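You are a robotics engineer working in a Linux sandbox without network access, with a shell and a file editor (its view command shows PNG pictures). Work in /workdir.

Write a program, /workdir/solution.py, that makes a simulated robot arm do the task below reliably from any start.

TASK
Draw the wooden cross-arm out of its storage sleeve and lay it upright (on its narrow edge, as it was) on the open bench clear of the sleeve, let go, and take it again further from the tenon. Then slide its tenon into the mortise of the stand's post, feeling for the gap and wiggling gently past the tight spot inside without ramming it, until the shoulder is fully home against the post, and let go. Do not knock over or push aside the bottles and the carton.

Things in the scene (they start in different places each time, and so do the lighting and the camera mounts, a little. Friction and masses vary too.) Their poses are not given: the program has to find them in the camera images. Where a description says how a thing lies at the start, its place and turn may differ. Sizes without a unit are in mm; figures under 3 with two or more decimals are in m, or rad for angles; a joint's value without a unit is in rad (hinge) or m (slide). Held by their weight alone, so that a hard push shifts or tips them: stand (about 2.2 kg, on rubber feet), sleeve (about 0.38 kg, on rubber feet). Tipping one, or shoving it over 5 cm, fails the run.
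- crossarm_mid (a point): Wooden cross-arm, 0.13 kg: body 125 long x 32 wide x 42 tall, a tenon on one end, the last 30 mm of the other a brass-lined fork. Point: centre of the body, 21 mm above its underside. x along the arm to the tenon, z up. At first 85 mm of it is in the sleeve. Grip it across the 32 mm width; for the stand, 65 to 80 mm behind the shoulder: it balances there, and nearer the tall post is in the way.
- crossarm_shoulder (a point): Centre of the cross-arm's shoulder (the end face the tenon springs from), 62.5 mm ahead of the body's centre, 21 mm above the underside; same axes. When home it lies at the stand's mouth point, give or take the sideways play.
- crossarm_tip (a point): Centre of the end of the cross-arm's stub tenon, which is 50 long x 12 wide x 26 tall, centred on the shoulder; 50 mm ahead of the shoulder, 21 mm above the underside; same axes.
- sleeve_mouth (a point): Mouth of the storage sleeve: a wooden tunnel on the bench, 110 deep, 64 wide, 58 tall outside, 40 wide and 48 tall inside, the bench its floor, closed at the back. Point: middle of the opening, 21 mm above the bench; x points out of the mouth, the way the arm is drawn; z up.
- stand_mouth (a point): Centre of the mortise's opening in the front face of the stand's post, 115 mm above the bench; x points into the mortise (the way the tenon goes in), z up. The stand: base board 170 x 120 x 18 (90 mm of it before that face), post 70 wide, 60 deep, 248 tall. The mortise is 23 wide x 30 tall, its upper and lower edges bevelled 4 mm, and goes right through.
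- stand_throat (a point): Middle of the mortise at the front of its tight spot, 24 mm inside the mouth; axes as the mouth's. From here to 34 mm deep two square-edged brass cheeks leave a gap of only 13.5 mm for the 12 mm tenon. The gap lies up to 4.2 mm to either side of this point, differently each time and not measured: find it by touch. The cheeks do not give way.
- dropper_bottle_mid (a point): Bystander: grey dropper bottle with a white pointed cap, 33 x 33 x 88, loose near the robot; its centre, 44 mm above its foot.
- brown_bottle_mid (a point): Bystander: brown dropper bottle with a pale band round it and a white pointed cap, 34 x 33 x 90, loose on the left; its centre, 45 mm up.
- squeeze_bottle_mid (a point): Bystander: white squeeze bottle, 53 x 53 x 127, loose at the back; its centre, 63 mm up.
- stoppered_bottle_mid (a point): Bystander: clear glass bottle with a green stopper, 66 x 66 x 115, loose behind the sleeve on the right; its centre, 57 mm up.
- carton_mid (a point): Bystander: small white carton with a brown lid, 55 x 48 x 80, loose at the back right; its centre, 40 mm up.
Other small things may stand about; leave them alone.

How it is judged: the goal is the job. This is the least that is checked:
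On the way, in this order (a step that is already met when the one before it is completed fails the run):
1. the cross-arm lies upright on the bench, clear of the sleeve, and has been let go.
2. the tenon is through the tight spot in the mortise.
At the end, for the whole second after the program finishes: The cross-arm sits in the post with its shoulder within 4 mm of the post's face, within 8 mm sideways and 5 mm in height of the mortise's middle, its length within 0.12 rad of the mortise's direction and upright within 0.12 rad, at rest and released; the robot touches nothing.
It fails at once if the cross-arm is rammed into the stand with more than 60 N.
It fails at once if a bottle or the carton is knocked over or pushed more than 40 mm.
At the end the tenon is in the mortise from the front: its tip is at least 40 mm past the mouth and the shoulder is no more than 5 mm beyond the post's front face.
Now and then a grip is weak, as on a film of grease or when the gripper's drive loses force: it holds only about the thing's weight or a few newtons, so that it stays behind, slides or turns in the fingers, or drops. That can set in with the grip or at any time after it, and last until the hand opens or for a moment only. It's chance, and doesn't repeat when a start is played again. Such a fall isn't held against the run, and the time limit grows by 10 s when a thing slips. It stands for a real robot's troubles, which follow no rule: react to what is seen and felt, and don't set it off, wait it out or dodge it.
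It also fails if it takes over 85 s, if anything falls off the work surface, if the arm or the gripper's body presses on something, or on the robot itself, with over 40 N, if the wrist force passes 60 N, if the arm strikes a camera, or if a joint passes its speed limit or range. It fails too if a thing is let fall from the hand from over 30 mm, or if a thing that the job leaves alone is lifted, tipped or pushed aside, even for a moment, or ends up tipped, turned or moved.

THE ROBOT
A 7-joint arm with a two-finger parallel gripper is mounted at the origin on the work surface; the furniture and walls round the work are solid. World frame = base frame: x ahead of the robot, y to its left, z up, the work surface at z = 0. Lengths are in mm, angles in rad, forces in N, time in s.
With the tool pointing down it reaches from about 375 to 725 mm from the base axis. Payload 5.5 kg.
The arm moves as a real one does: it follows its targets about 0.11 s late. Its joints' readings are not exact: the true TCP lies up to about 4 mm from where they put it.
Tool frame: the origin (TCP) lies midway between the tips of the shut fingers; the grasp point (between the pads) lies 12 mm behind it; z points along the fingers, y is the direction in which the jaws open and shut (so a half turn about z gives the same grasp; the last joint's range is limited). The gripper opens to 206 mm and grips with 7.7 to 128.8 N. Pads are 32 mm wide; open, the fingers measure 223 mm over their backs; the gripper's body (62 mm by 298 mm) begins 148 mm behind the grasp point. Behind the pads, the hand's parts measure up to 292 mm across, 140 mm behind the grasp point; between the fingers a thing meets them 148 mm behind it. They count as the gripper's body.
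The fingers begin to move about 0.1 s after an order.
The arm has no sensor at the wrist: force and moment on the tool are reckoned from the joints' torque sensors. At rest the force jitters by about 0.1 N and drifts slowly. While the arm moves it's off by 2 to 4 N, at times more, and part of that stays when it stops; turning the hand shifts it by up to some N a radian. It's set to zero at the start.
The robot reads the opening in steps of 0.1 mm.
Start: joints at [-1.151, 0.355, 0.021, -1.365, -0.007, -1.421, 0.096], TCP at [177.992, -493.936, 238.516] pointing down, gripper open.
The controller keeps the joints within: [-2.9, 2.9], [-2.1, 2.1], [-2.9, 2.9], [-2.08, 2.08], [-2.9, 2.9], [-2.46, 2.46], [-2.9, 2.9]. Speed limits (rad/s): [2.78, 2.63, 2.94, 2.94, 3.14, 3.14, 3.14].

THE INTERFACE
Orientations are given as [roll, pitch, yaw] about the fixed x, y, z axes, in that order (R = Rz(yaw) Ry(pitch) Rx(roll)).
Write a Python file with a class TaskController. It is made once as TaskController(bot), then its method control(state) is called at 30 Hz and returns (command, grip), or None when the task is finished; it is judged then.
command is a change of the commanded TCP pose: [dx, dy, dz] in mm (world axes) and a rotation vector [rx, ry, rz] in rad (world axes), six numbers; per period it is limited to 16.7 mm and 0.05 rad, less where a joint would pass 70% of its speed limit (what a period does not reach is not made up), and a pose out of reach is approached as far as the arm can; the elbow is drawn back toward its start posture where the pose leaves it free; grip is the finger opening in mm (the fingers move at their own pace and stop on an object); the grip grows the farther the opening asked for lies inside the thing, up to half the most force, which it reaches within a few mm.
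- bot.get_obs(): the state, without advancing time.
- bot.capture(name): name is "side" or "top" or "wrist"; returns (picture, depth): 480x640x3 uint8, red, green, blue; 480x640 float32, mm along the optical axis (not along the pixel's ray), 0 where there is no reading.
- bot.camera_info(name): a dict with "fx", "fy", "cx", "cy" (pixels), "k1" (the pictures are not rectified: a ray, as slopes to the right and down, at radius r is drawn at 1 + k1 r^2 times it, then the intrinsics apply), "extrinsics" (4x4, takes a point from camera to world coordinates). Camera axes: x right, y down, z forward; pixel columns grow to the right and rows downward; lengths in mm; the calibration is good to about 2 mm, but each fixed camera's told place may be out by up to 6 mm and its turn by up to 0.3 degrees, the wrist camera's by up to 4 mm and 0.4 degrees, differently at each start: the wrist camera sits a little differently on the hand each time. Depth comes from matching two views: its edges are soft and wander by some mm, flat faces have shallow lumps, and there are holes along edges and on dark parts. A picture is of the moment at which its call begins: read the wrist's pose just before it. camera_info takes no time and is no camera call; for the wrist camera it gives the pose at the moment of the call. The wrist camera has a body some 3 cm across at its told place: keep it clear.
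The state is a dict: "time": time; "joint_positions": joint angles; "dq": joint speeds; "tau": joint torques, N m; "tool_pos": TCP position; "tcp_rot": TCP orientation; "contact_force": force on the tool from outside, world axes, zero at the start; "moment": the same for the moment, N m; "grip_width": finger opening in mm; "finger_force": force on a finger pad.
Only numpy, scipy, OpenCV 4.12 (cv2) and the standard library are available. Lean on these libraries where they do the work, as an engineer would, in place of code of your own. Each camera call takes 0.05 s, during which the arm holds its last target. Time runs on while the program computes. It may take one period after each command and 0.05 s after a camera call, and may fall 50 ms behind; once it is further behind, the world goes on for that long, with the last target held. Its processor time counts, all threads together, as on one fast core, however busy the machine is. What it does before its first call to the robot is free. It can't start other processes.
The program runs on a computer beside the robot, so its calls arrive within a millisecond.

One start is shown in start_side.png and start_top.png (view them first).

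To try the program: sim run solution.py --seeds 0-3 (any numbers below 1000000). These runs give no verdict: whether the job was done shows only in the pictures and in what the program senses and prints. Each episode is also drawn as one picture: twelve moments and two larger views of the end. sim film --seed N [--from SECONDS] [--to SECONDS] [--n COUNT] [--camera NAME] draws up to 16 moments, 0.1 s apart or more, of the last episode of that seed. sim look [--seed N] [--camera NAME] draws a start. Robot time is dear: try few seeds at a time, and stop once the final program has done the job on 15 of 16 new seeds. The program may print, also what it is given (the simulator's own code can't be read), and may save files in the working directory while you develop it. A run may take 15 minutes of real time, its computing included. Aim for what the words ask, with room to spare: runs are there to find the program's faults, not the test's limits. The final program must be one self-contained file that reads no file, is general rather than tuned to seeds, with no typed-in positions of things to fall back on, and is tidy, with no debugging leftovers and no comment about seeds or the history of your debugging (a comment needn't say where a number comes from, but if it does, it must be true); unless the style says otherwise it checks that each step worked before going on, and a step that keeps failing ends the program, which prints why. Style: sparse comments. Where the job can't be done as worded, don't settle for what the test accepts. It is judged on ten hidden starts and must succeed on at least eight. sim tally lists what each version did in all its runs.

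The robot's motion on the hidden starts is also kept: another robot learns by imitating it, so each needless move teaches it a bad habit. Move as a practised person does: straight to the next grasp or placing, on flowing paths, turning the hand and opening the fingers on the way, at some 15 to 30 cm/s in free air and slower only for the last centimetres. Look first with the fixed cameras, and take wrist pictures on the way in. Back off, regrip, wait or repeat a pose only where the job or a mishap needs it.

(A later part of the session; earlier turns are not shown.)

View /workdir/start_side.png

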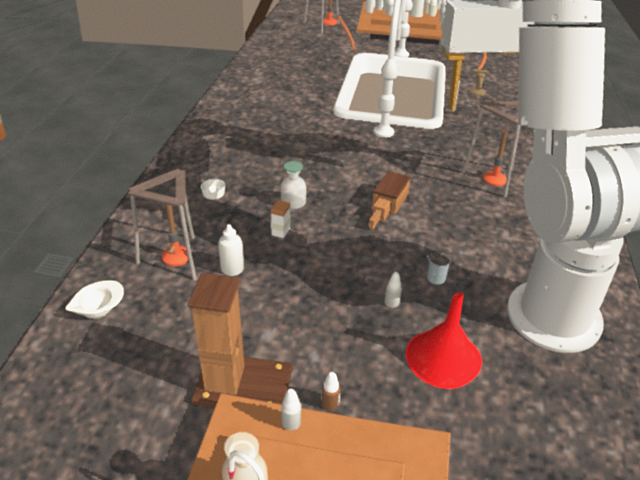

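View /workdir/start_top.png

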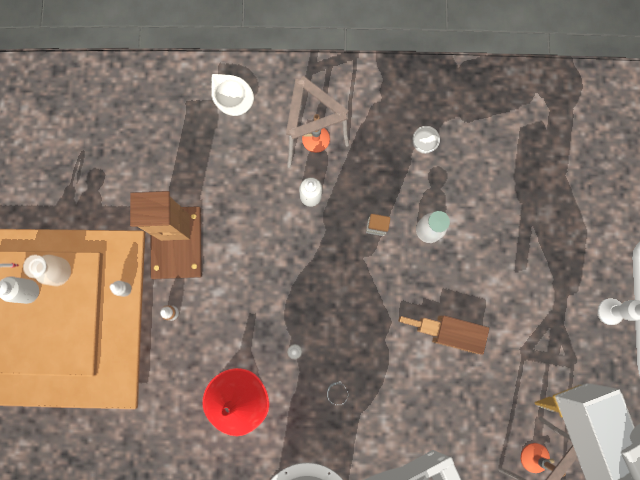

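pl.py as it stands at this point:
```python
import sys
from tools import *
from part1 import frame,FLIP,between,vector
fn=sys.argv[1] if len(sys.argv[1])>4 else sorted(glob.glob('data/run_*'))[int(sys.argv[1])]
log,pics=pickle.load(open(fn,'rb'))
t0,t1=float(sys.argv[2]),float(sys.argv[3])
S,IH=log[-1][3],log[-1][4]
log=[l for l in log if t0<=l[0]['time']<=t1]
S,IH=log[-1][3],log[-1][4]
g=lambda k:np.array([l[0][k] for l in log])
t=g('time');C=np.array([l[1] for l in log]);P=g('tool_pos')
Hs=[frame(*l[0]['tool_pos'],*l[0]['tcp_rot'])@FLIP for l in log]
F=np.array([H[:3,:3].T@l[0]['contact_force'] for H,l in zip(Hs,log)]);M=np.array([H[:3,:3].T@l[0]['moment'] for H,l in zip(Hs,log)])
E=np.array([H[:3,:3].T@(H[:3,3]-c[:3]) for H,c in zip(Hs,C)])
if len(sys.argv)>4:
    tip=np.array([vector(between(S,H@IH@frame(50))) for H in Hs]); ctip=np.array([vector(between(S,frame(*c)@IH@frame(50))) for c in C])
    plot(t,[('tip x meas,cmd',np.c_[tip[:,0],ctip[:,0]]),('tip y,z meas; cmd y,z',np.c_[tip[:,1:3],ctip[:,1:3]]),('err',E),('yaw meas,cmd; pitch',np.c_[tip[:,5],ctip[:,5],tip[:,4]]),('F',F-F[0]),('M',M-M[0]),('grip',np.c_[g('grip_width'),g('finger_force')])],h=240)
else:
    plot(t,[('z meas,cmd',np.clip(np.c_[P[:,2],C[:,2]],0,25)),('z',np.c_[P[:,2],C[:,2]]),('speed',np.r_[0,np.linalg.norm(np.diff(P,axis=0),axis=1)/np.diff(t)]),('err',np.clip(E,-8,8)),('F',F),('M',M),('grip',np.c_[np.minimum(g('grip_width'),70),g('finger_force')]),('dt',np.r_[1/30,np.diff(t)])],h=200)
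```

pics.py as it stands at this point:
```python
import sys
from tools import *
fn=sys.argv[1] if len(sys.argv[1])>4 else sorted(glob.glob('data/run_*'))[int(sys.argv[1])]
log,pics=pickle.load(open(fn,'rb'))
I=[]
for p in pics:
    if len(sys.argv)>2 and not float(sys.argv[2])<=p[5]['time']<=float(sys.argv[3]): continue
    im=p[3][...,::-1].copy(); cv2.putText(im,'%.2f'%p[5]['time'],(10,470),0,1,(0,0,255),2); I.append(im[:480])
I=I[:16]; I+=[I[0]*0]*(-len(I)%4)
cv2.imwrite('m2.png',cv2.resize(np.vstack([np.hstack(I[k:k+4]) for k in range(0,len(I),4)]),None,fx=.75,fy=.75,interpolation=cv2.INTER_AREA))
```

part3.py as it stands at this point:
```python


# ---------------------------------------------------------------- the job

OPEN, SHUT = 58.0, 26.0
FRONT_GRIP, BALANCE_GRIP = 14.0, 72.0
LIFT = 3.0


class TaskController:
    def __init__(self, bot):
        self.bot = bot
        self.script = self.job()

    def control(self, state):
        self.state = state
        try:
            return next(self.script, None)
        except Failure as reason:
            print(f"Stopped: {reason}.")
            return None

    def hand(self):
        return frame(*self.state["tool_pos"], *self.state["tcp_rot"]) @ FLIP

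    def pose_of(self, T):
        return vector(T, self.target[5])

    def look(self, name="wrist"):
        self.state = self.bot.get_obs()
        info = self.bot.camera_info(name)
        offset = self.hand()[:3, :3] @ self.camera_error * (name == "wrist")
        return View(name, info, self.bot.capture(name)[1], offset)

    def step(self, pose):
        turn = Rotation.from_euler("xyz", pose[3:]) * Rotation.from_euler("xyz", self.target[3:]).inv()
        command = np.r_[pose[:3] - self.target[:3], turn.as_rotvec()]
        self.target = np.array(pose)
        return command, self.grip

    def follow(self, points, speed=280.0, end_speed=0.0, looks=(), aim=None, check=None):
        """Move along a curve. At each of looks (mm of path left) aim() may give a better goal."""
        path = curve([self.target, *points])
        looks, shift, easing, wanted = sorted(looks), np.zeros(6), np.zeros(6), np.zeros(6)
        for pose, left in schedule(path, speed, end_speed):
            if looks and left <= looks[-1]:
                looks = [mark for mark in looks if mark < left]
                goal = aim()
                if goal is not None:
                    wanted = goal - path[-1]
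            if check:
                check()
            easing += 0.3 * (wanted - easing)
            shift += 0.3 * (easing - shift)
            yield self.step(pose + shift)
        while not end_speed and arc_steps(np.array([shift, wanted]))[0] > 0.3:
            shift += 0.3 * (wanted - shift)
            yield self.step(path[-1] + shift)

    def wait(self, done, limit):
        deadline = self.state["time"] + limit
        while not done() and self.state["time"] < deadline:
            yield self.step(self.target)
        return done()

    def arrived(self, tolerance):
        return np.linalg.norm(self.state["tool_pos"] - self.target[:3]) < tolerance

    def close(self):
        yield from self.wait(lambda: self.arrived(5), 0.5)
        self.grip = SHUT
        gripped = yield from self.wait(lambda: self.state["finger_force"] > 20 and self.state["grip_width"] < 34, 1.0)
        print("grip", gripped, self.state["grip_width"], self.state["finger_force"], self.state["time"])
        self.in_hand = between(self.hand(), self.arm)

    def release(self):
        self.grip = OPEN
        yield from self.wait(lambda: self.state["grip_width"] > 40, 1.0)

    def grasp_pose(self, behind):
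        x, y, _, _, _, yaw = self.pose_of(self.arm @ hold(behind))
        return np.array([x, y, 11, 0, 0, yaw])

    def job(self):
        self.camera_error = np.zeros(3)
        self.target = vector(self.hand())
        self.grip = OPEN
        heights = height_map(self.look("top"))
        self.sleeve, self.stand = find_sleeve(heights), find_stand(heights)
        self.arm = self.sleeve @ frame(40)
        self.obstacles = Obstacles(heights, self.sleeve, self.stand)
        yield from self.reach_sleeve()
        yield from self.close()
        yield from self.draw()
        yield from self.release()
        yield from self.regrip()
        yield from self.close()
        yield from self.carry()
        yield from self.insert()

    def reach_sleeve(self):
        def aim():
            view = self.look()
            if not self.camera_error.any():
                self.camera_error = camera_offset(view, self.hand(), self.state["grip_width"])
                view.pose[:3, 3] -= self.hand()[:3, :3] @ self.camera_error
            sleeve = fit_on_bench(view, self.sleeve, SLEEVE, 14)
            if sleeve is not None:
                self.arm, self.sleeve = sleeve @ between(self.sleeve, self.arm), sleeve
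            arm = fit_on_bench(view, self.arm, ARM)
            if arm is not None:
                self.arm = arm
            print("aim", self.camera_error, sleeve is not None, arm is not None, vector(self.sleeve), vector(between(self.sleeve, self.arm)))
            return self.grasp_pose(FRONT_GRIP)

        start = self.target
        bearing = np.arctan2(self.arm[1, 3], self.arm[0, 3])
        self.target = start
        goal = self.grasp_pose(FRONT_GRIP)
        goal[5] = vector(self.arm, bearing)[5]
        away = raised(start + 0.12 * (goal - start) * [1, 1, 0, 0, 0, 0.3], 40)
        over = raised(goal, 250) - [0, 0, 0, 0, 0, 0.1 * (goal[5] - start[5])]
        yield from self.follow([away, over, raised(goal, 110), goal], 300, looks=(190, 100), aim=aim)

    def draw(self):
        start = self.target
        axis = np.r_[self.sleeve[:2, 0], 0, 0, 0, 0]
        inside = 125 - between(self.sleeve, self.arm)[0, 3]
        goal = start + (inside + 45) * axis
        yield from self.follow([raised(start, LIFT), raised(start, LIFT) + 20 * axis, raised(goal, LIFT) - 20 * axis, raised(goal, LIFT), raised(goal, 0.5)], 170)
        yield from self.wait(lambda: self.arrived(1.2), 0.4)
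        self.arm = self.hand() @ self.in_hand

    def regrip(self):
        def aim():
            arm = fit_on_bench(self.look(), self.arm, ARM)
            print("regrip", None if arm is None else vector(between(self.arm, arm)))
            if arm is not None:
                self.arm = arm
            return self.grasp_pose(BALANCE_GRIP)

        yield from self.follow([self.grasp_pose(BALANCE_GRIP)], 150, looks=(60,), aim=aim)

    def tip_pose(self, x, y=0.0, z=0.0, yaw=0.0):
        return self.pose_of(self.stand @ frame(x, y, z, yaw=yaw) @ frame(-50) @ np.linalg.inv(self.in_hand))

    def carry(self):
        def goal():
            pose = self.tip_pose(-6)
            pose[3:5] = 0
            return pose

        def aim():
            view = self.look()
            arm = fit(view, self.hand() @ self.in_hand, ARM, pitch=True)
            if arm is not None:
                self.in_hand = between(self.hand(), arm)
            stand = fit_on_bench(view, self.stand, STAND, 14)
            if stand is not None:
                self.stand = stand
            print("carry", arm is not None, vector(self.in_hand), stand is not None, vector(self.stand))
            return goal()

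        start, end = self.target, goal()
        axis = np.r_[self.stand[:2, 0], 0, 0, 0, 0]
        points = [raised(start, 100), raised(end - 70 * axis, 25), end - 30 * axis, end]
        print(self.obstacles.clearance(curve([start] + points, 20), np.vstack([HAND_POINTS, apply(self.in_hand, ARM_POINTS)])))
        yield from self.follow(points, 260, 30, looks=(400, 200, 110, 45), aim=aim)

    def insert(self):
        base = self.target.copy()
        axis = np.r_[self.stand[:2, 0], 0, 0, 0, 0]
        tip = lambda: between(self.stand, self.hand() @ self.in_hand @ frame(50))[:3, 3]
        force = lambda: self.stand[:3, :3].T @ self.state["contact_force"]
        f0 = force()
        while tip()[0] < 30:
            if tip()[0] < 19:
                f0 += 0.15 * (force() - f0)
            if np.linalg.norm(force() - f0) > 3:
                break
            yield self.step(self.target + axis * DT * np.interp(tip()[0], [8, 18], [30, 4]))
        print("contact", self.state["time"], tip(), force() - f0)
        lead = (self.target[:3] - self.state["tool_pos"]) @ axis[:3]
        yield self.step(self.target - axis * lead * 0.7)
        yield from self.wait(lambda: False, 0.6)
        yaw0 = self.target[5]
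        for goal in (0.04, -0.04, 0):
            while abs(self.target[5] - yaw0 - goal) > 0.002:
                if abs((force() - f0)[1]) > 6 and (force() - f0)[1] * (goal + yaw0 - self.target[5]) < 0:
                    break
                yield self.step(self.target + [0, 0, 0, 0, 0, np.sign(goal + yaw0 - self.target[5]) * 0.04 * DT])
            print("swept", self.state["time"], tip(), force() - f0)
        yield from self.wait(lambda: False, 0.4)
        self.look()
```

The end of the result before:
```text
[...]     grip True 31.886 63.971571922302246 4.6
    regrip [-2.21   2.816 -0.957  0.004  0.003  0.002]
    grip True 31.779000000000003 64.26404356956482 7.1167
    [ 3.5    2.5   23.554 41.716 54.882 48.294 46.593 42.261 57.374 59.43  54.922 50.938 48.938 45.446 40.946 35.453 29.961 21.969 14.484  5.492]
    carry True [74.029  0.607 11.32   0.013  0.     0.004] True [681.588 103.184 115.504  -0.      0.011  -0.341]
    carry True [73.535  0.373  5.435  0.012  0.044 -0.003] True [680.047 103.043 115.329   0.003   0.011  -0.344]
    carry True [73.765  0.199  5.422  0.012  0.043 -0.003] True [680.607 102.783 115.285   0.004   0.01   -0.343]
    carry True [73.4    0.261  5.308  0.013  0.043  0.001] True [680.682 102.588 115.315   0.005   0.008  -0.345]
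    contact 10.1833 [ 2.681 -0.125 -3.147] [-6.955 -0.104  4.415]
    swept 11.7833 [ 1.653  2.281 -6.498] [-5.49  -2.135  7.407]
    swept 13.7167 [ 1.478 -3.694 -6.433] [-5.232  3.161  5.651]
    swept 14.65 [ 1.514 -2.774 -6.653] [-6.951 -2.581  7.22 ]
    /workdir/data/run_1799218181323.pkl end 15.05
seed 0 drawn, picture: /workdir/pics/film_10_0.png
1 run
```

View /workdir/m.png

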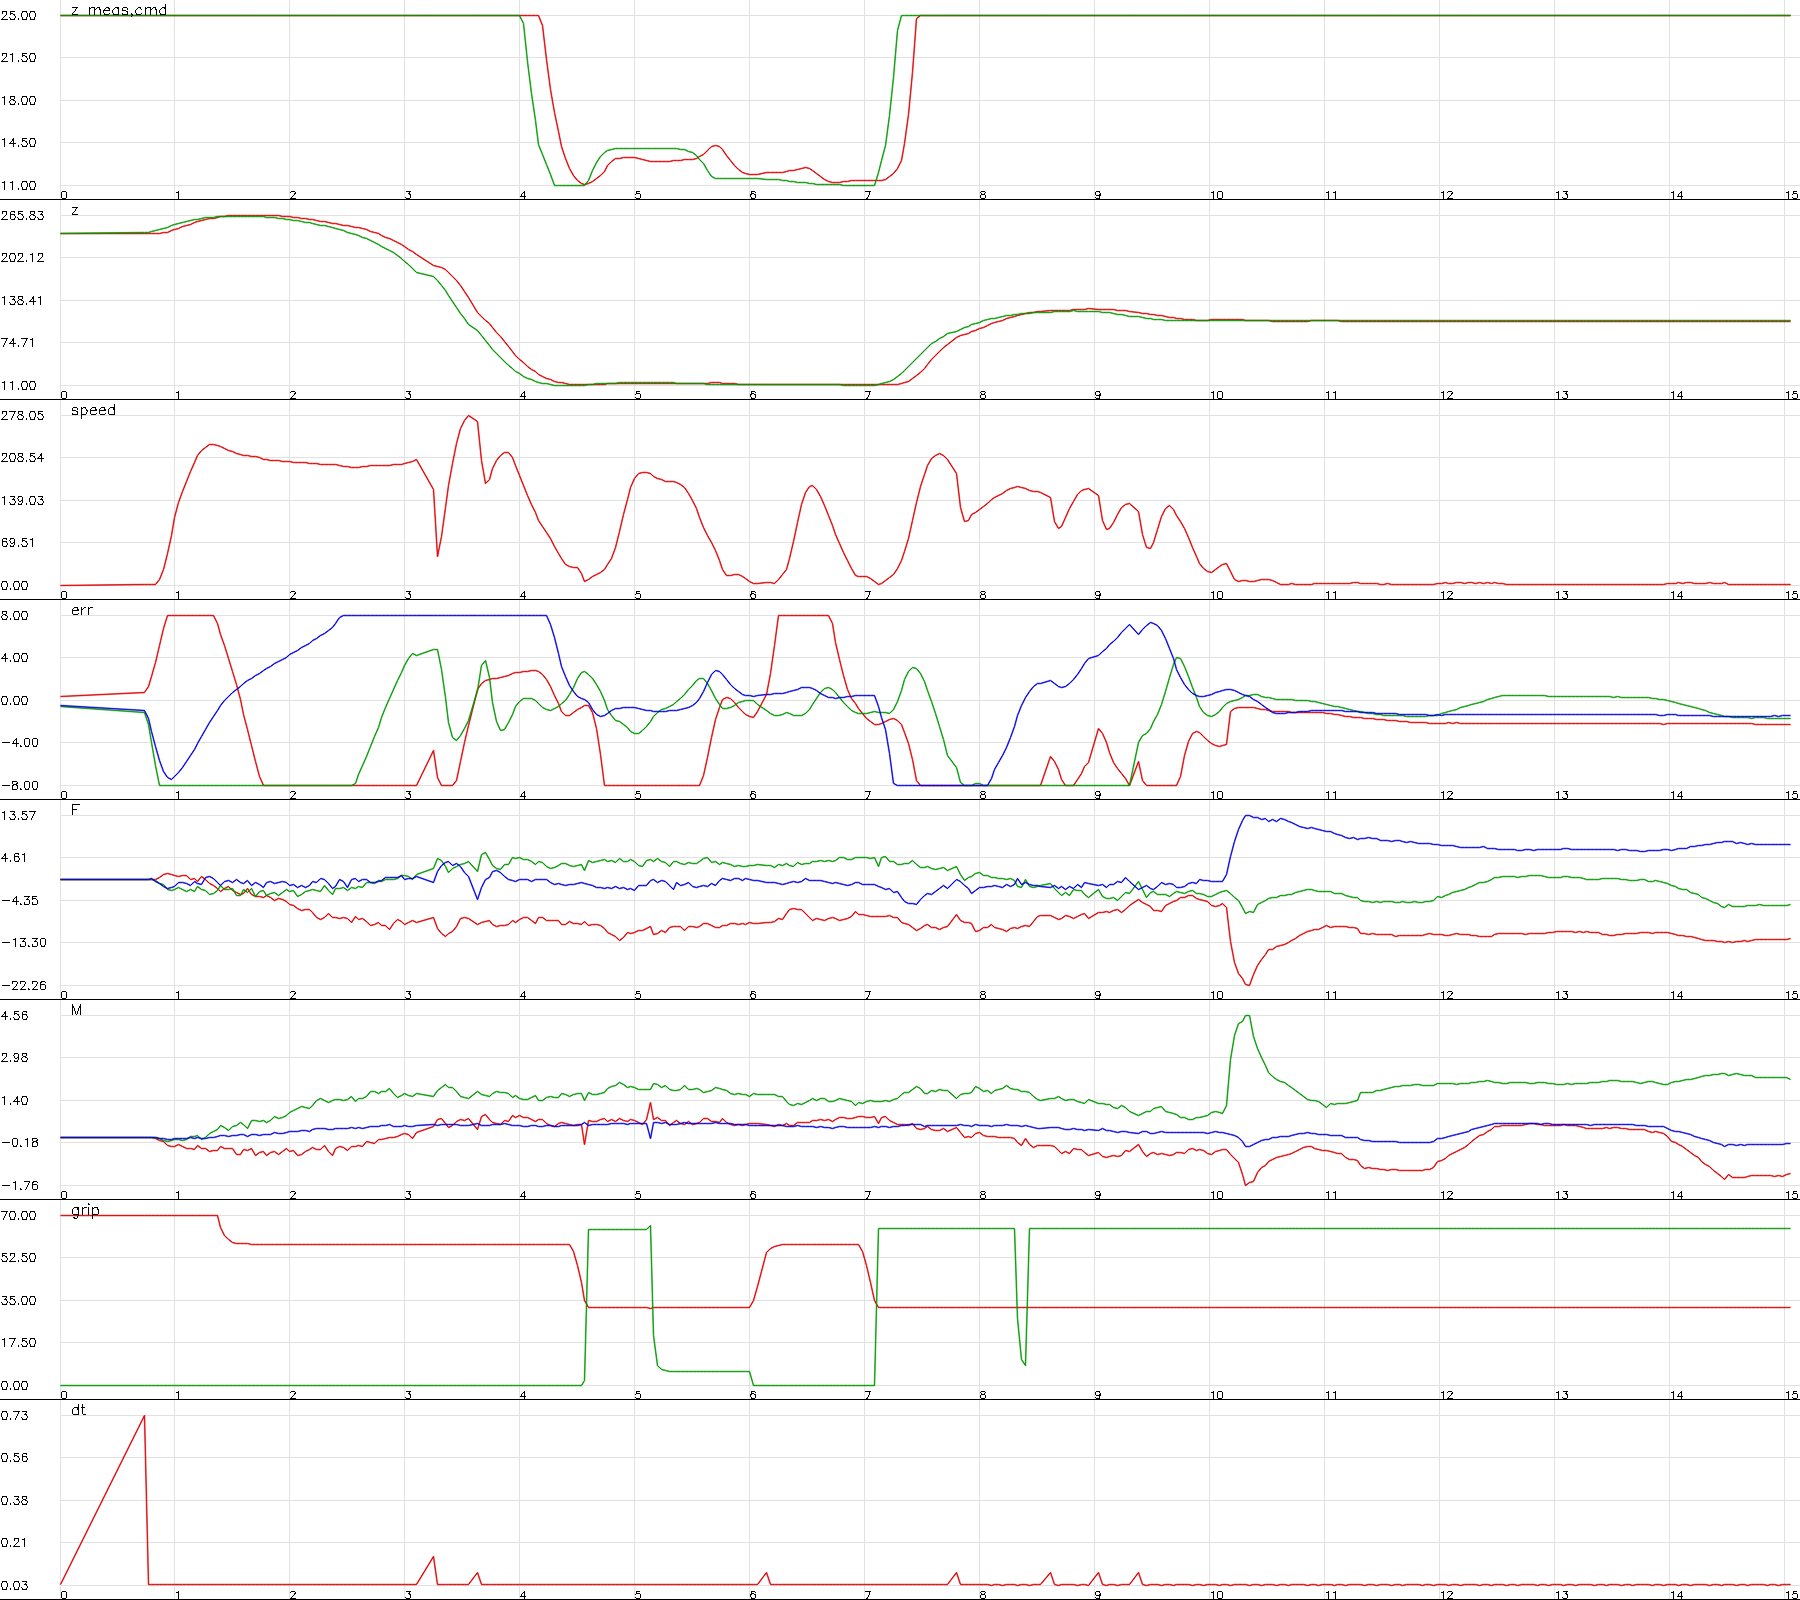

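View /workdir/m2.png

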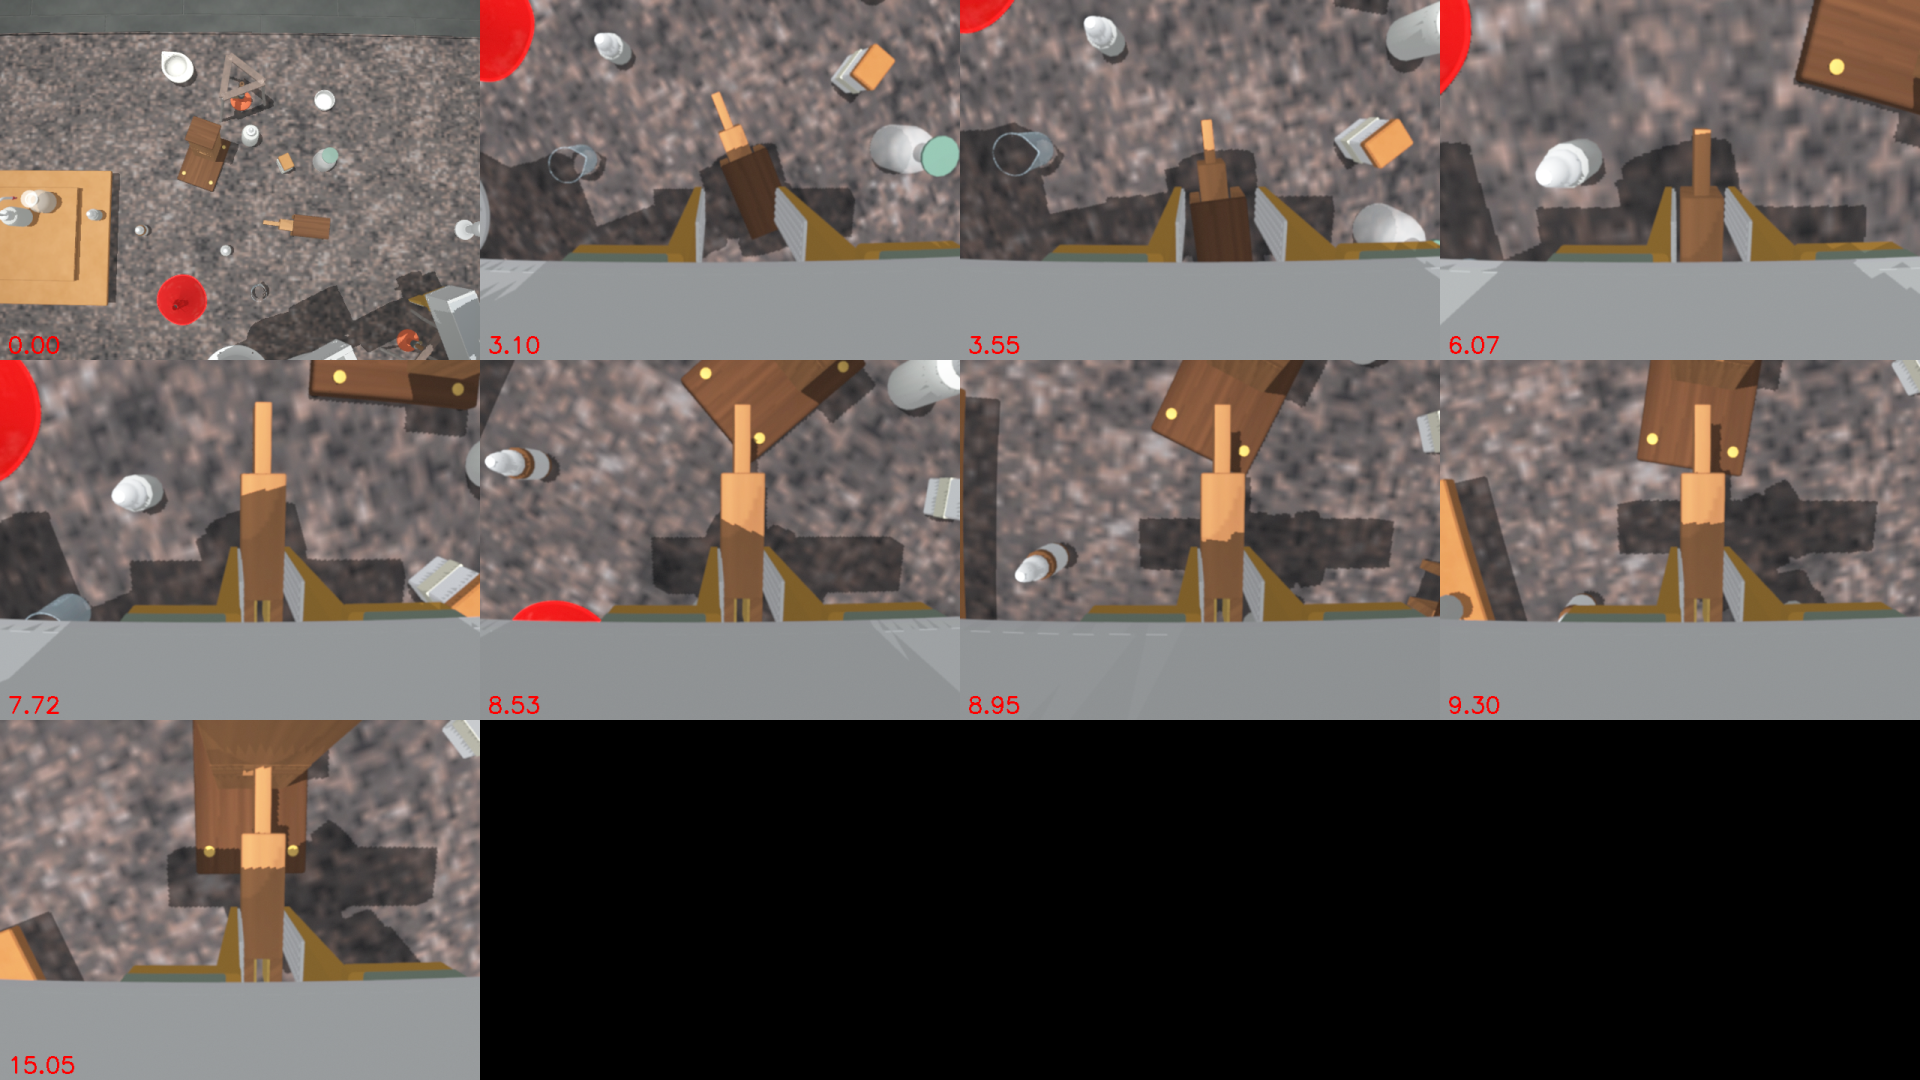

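```bash
cd /workdir; python3 - <<'E'
s=open('part3.py').read()
s=s.replace('''        return self.pose_of(self.stand @ frame(x, y, z, yaw=yaw) @ frame(-50) @ np.linalg.inv(self.in_hand))
''','''        tip, tip_in_hand = self.stand @ frame(x, y, z, yaw=yaw), self.in_hand @ frame(50)
        pitch, yaw = self.pose_of(tip @ np.linalg.inv(tip_in_hand))[4:]
        return np.r_[tip[:3, 3] - apply(frame(pitch=pitch, yaw=yaw), tip_in_hand[:3, 3]), 0, pitch, yaw]
''')
s=s.replace('''            pose = self.tip_pose(-6)
            pose[3:5] = 0
            return pose
''','''            return self.tip_pose(-6)
''')
open('part3.py','w').write(s)
E
cat part1.py part2.py part3.py dev_tail.py > dev.py; sim run dev.py --seeds 3 && python3 pl.py -1 8.5 30 i && python3 pics.py -1
```

View /workdir/m.png

```text
seed 3: ran (19.2 s, 0.45 s of it while the program computed)
  peaks (forces smoothed over 0.04 s; joint_speed as a share of its limit): {'wrist_N': 8.51, 'joint_speed': 0.44}
  printed:
    aim [0.192 0.355 0.   ] True True [ 512.11  -288.361   22.838    0.006   -0.004    1.493] [40.156 -1.775 -0.312  0.     0.     0.008]
    aim [0.192 0.355 0.   ] True True [ 512.119 -289.651   23.048    0.006   -0.003    1.485] [41.391 -1.012 -0.374 -0.     0.    -0.001]
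    grip True 31.886 64.01366114616394 4.175
    regrip [-0.536  1.356 -1.215  0.004  0.001  0.035]
    grip True 31.779000000000003 64.31716203689575 6.925
    [ 47.5    53.484  70.     92.195 108.395 106.834  84.674  67.996  54.174  55.687  62.915  57.953  50.984  47.5    42.5    37.5    29.961  21.969  15.      5.   ]
    carry True [74.883 -0.081 11.661  0.007  0.    -0.007] False [654.246 178.55  115.      0.      0.      0.1  ]
    carry True [74.536  0.158 11.661  0.007  0.001 -0.008] True [652.161 181.26  116.323   0.004   0.009   0.054]
    carry True [74.636  0.064 11.727  0.007 -0.    -0.008] True [651.499 180.084 116.107   0.005   0.008   0.061]
    carry True [74.951 -0.13  11.777  0.007 -0.002 -0.008] True [651.115 180.28  115.882   0.005   0.008   0.057]
    contact 13.725 [30.035 -0.418  0.854] [ 0.148  0.533 -1.012]
    swept 15.025 [29.7    0.548 -0.035] [ 0.237 -6.381 -2.706]
    swept 16.5583 [29.095 -2.238  0.588] [ 1.302  6.169 -1.956]
    swept 17.3917 [30.595 -0.241  1.735] [0.843 0.571 0.371]
    /workdir/data/run_1799218259642.pkl end 17.7917
seed 3 drawn, picture: /workdir/pics/film_11_3.png
1 run
```

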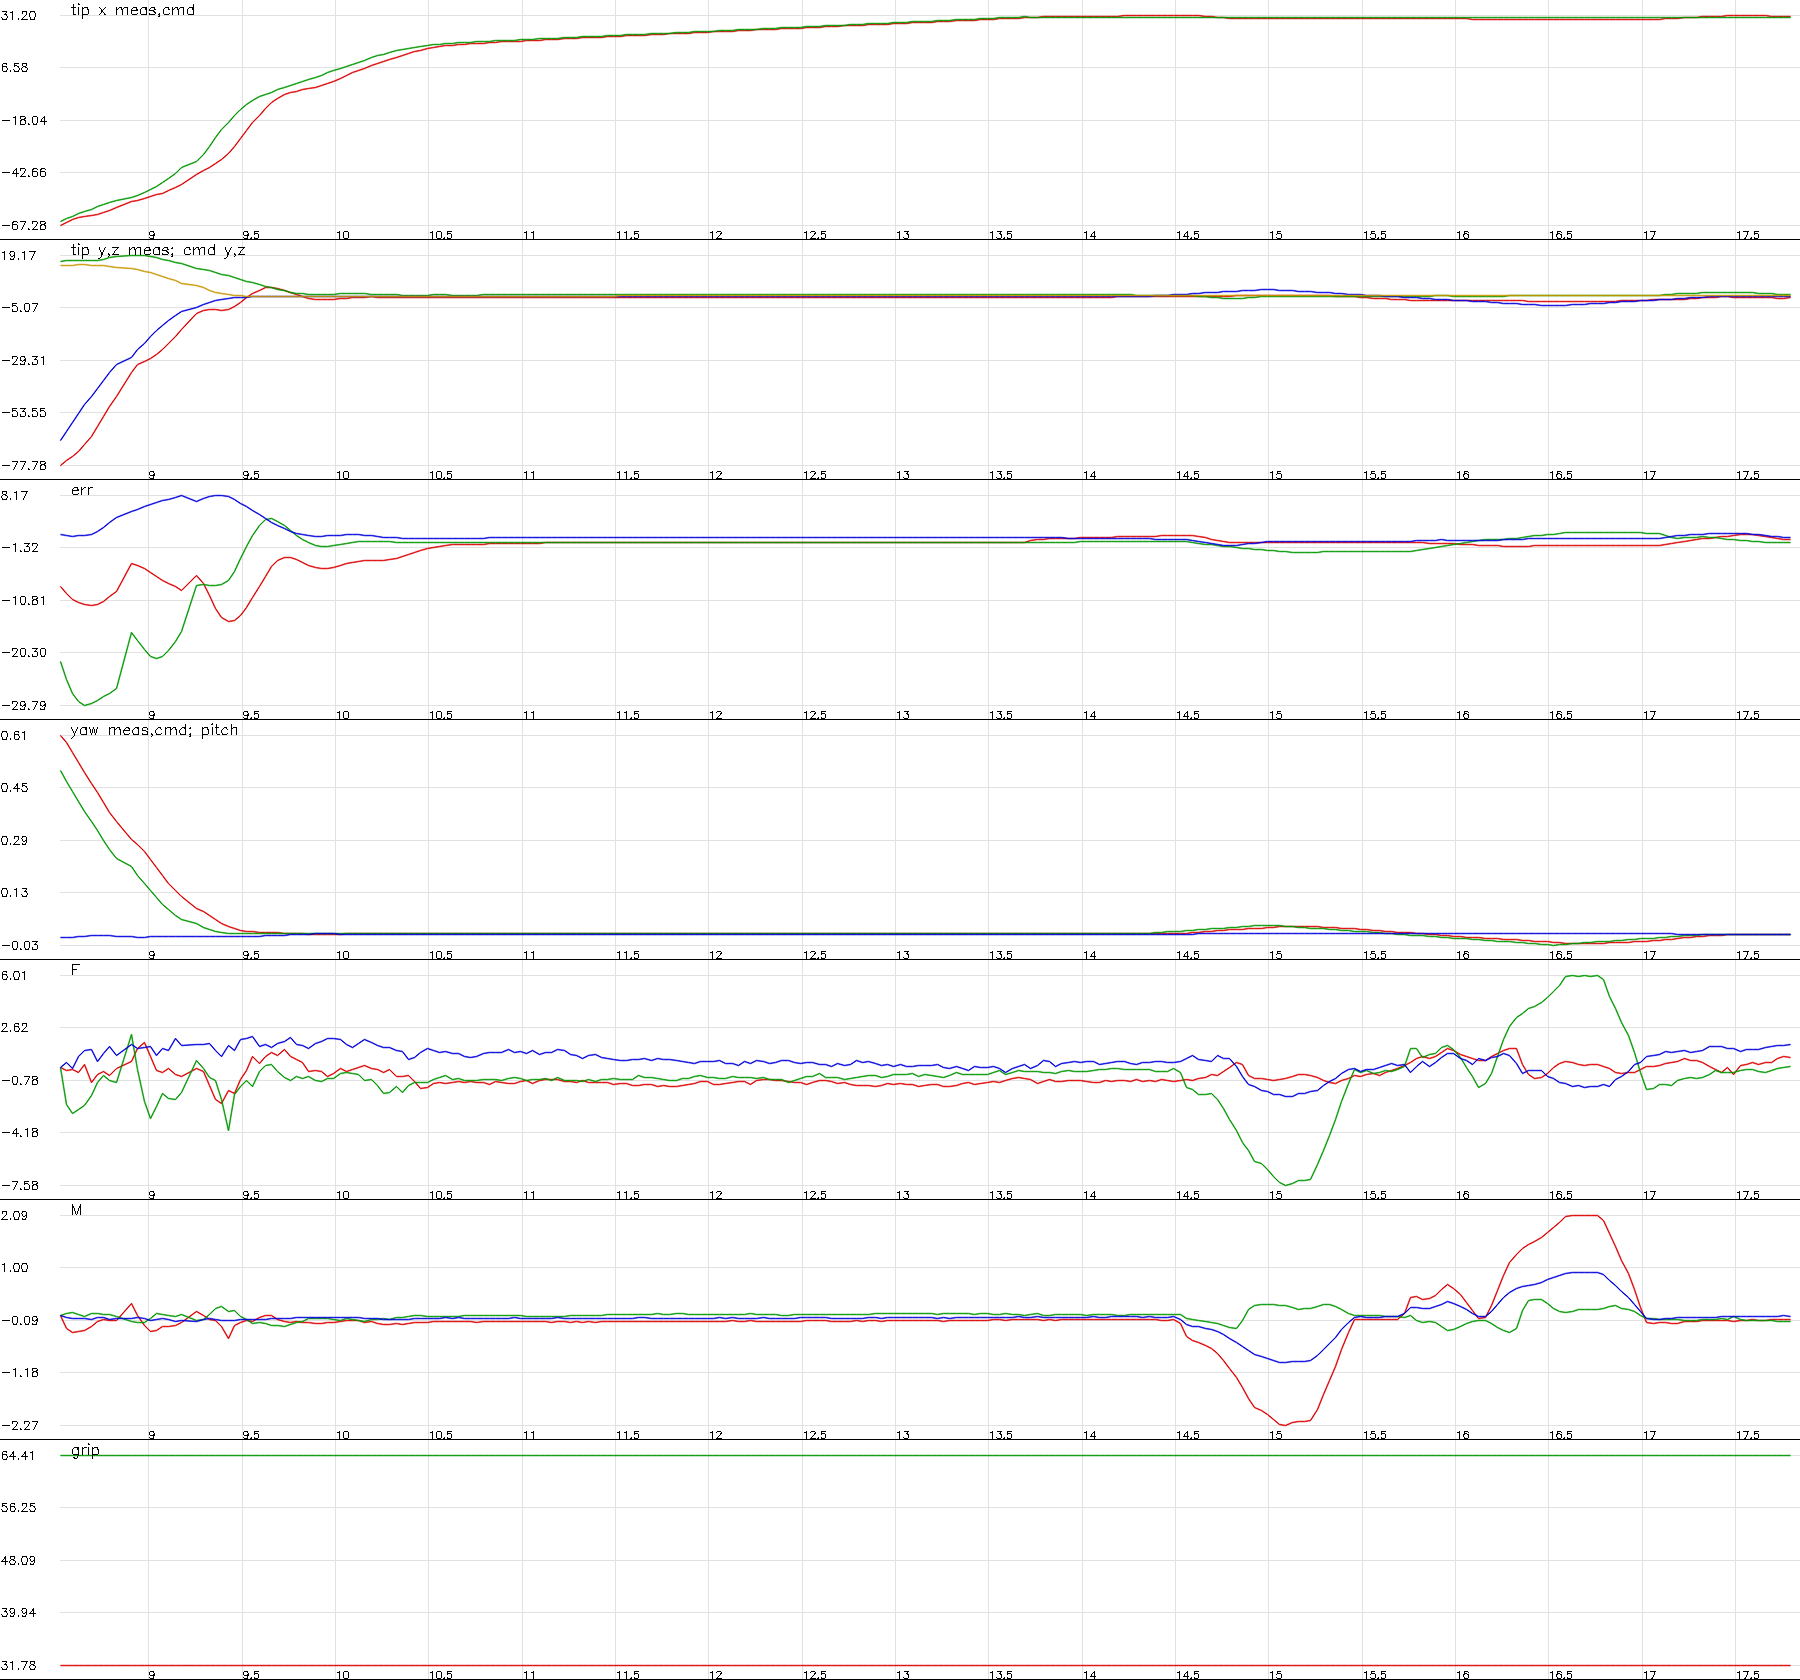

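```bash
cd /workdir; sim run dev.py --seeds 0 && python3 pl.py -1 10.8 30 i
```

View /workdir/m.png

```text
seed 0: ran (15.59 s, 0.17 s of it while the program computed)
  peaks (forces smoothed over 0.04 s; joint_speed as a share of its limit): {'wrist_N': 6.69, 'joint_speed': 0.42}
  printed:
    aim [-2.295 -0.769  0.   ] True True [ 471.37  -167.745   22.534    0.01    -0.005    1.469] [39.241  1.531 -0.614  0.     0.    -0.032]
    aim [-2.295 -0.769  0.   ] True True [ 470.784 -168.943   22.714    0.01    -0.003    1.452] [39.553  1.736 -0.325  0.     0.    -0.01 ]
    grip True 32.099999999999994 63.854920864105225 4.0583
    regrip [-1.899  3.967 -0.842  0.004  0.003  0.044]
    grip True 31.779000000000003 64.32511925697327 6.5417
    [ 3.5    0.    23.459 41.497 54.879 48.291 48.512 44.566 57.364 57.422 52.93  50.938 48.938 45.446 40.946 35.453 29.961 21.969 14.484  5.   ]
    carry True [73.581  0.753 11.326  0.013  0.    -0.002] True [681.298 103.035 115.441   0.      0.011  -0.339]
    carry True [73.719  0.764 11.36   0.013 -0.001  0.001] True [679.691 103.196 115.26    0.003   0.011  -0.34 ]
    carry True [73.39   0.609 11.16   0.013  0.001 -0.   ] True [680.441 103.224 115.348   0.004   0.01   -0.335]
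    carry True [73.409  0.751 11.234  0.013  0.002 -0.002] True [681.091 103.123 115.372   0.005   0.009  -0.345]
    contact 11.3083 [22.451  0.187  1.202] [-3.468 -0.225 -0.641]
    swept 12.9083 [22.634  3.944  0.831] [ 0.504  0.595 -1.077]
    swept 13.8417 [22.679  1.636  0.879] [ 0.94   6.062 -1.475]
    swept 13.8417 [22.679  1.636  0.879] [ 0.94   6.062 -1.475]
    /workdir/data/run_1799218311732.pkl end 14.2417
seed 0 drawn, picture: /workdir/pics/film_12_0.png
1 run
```

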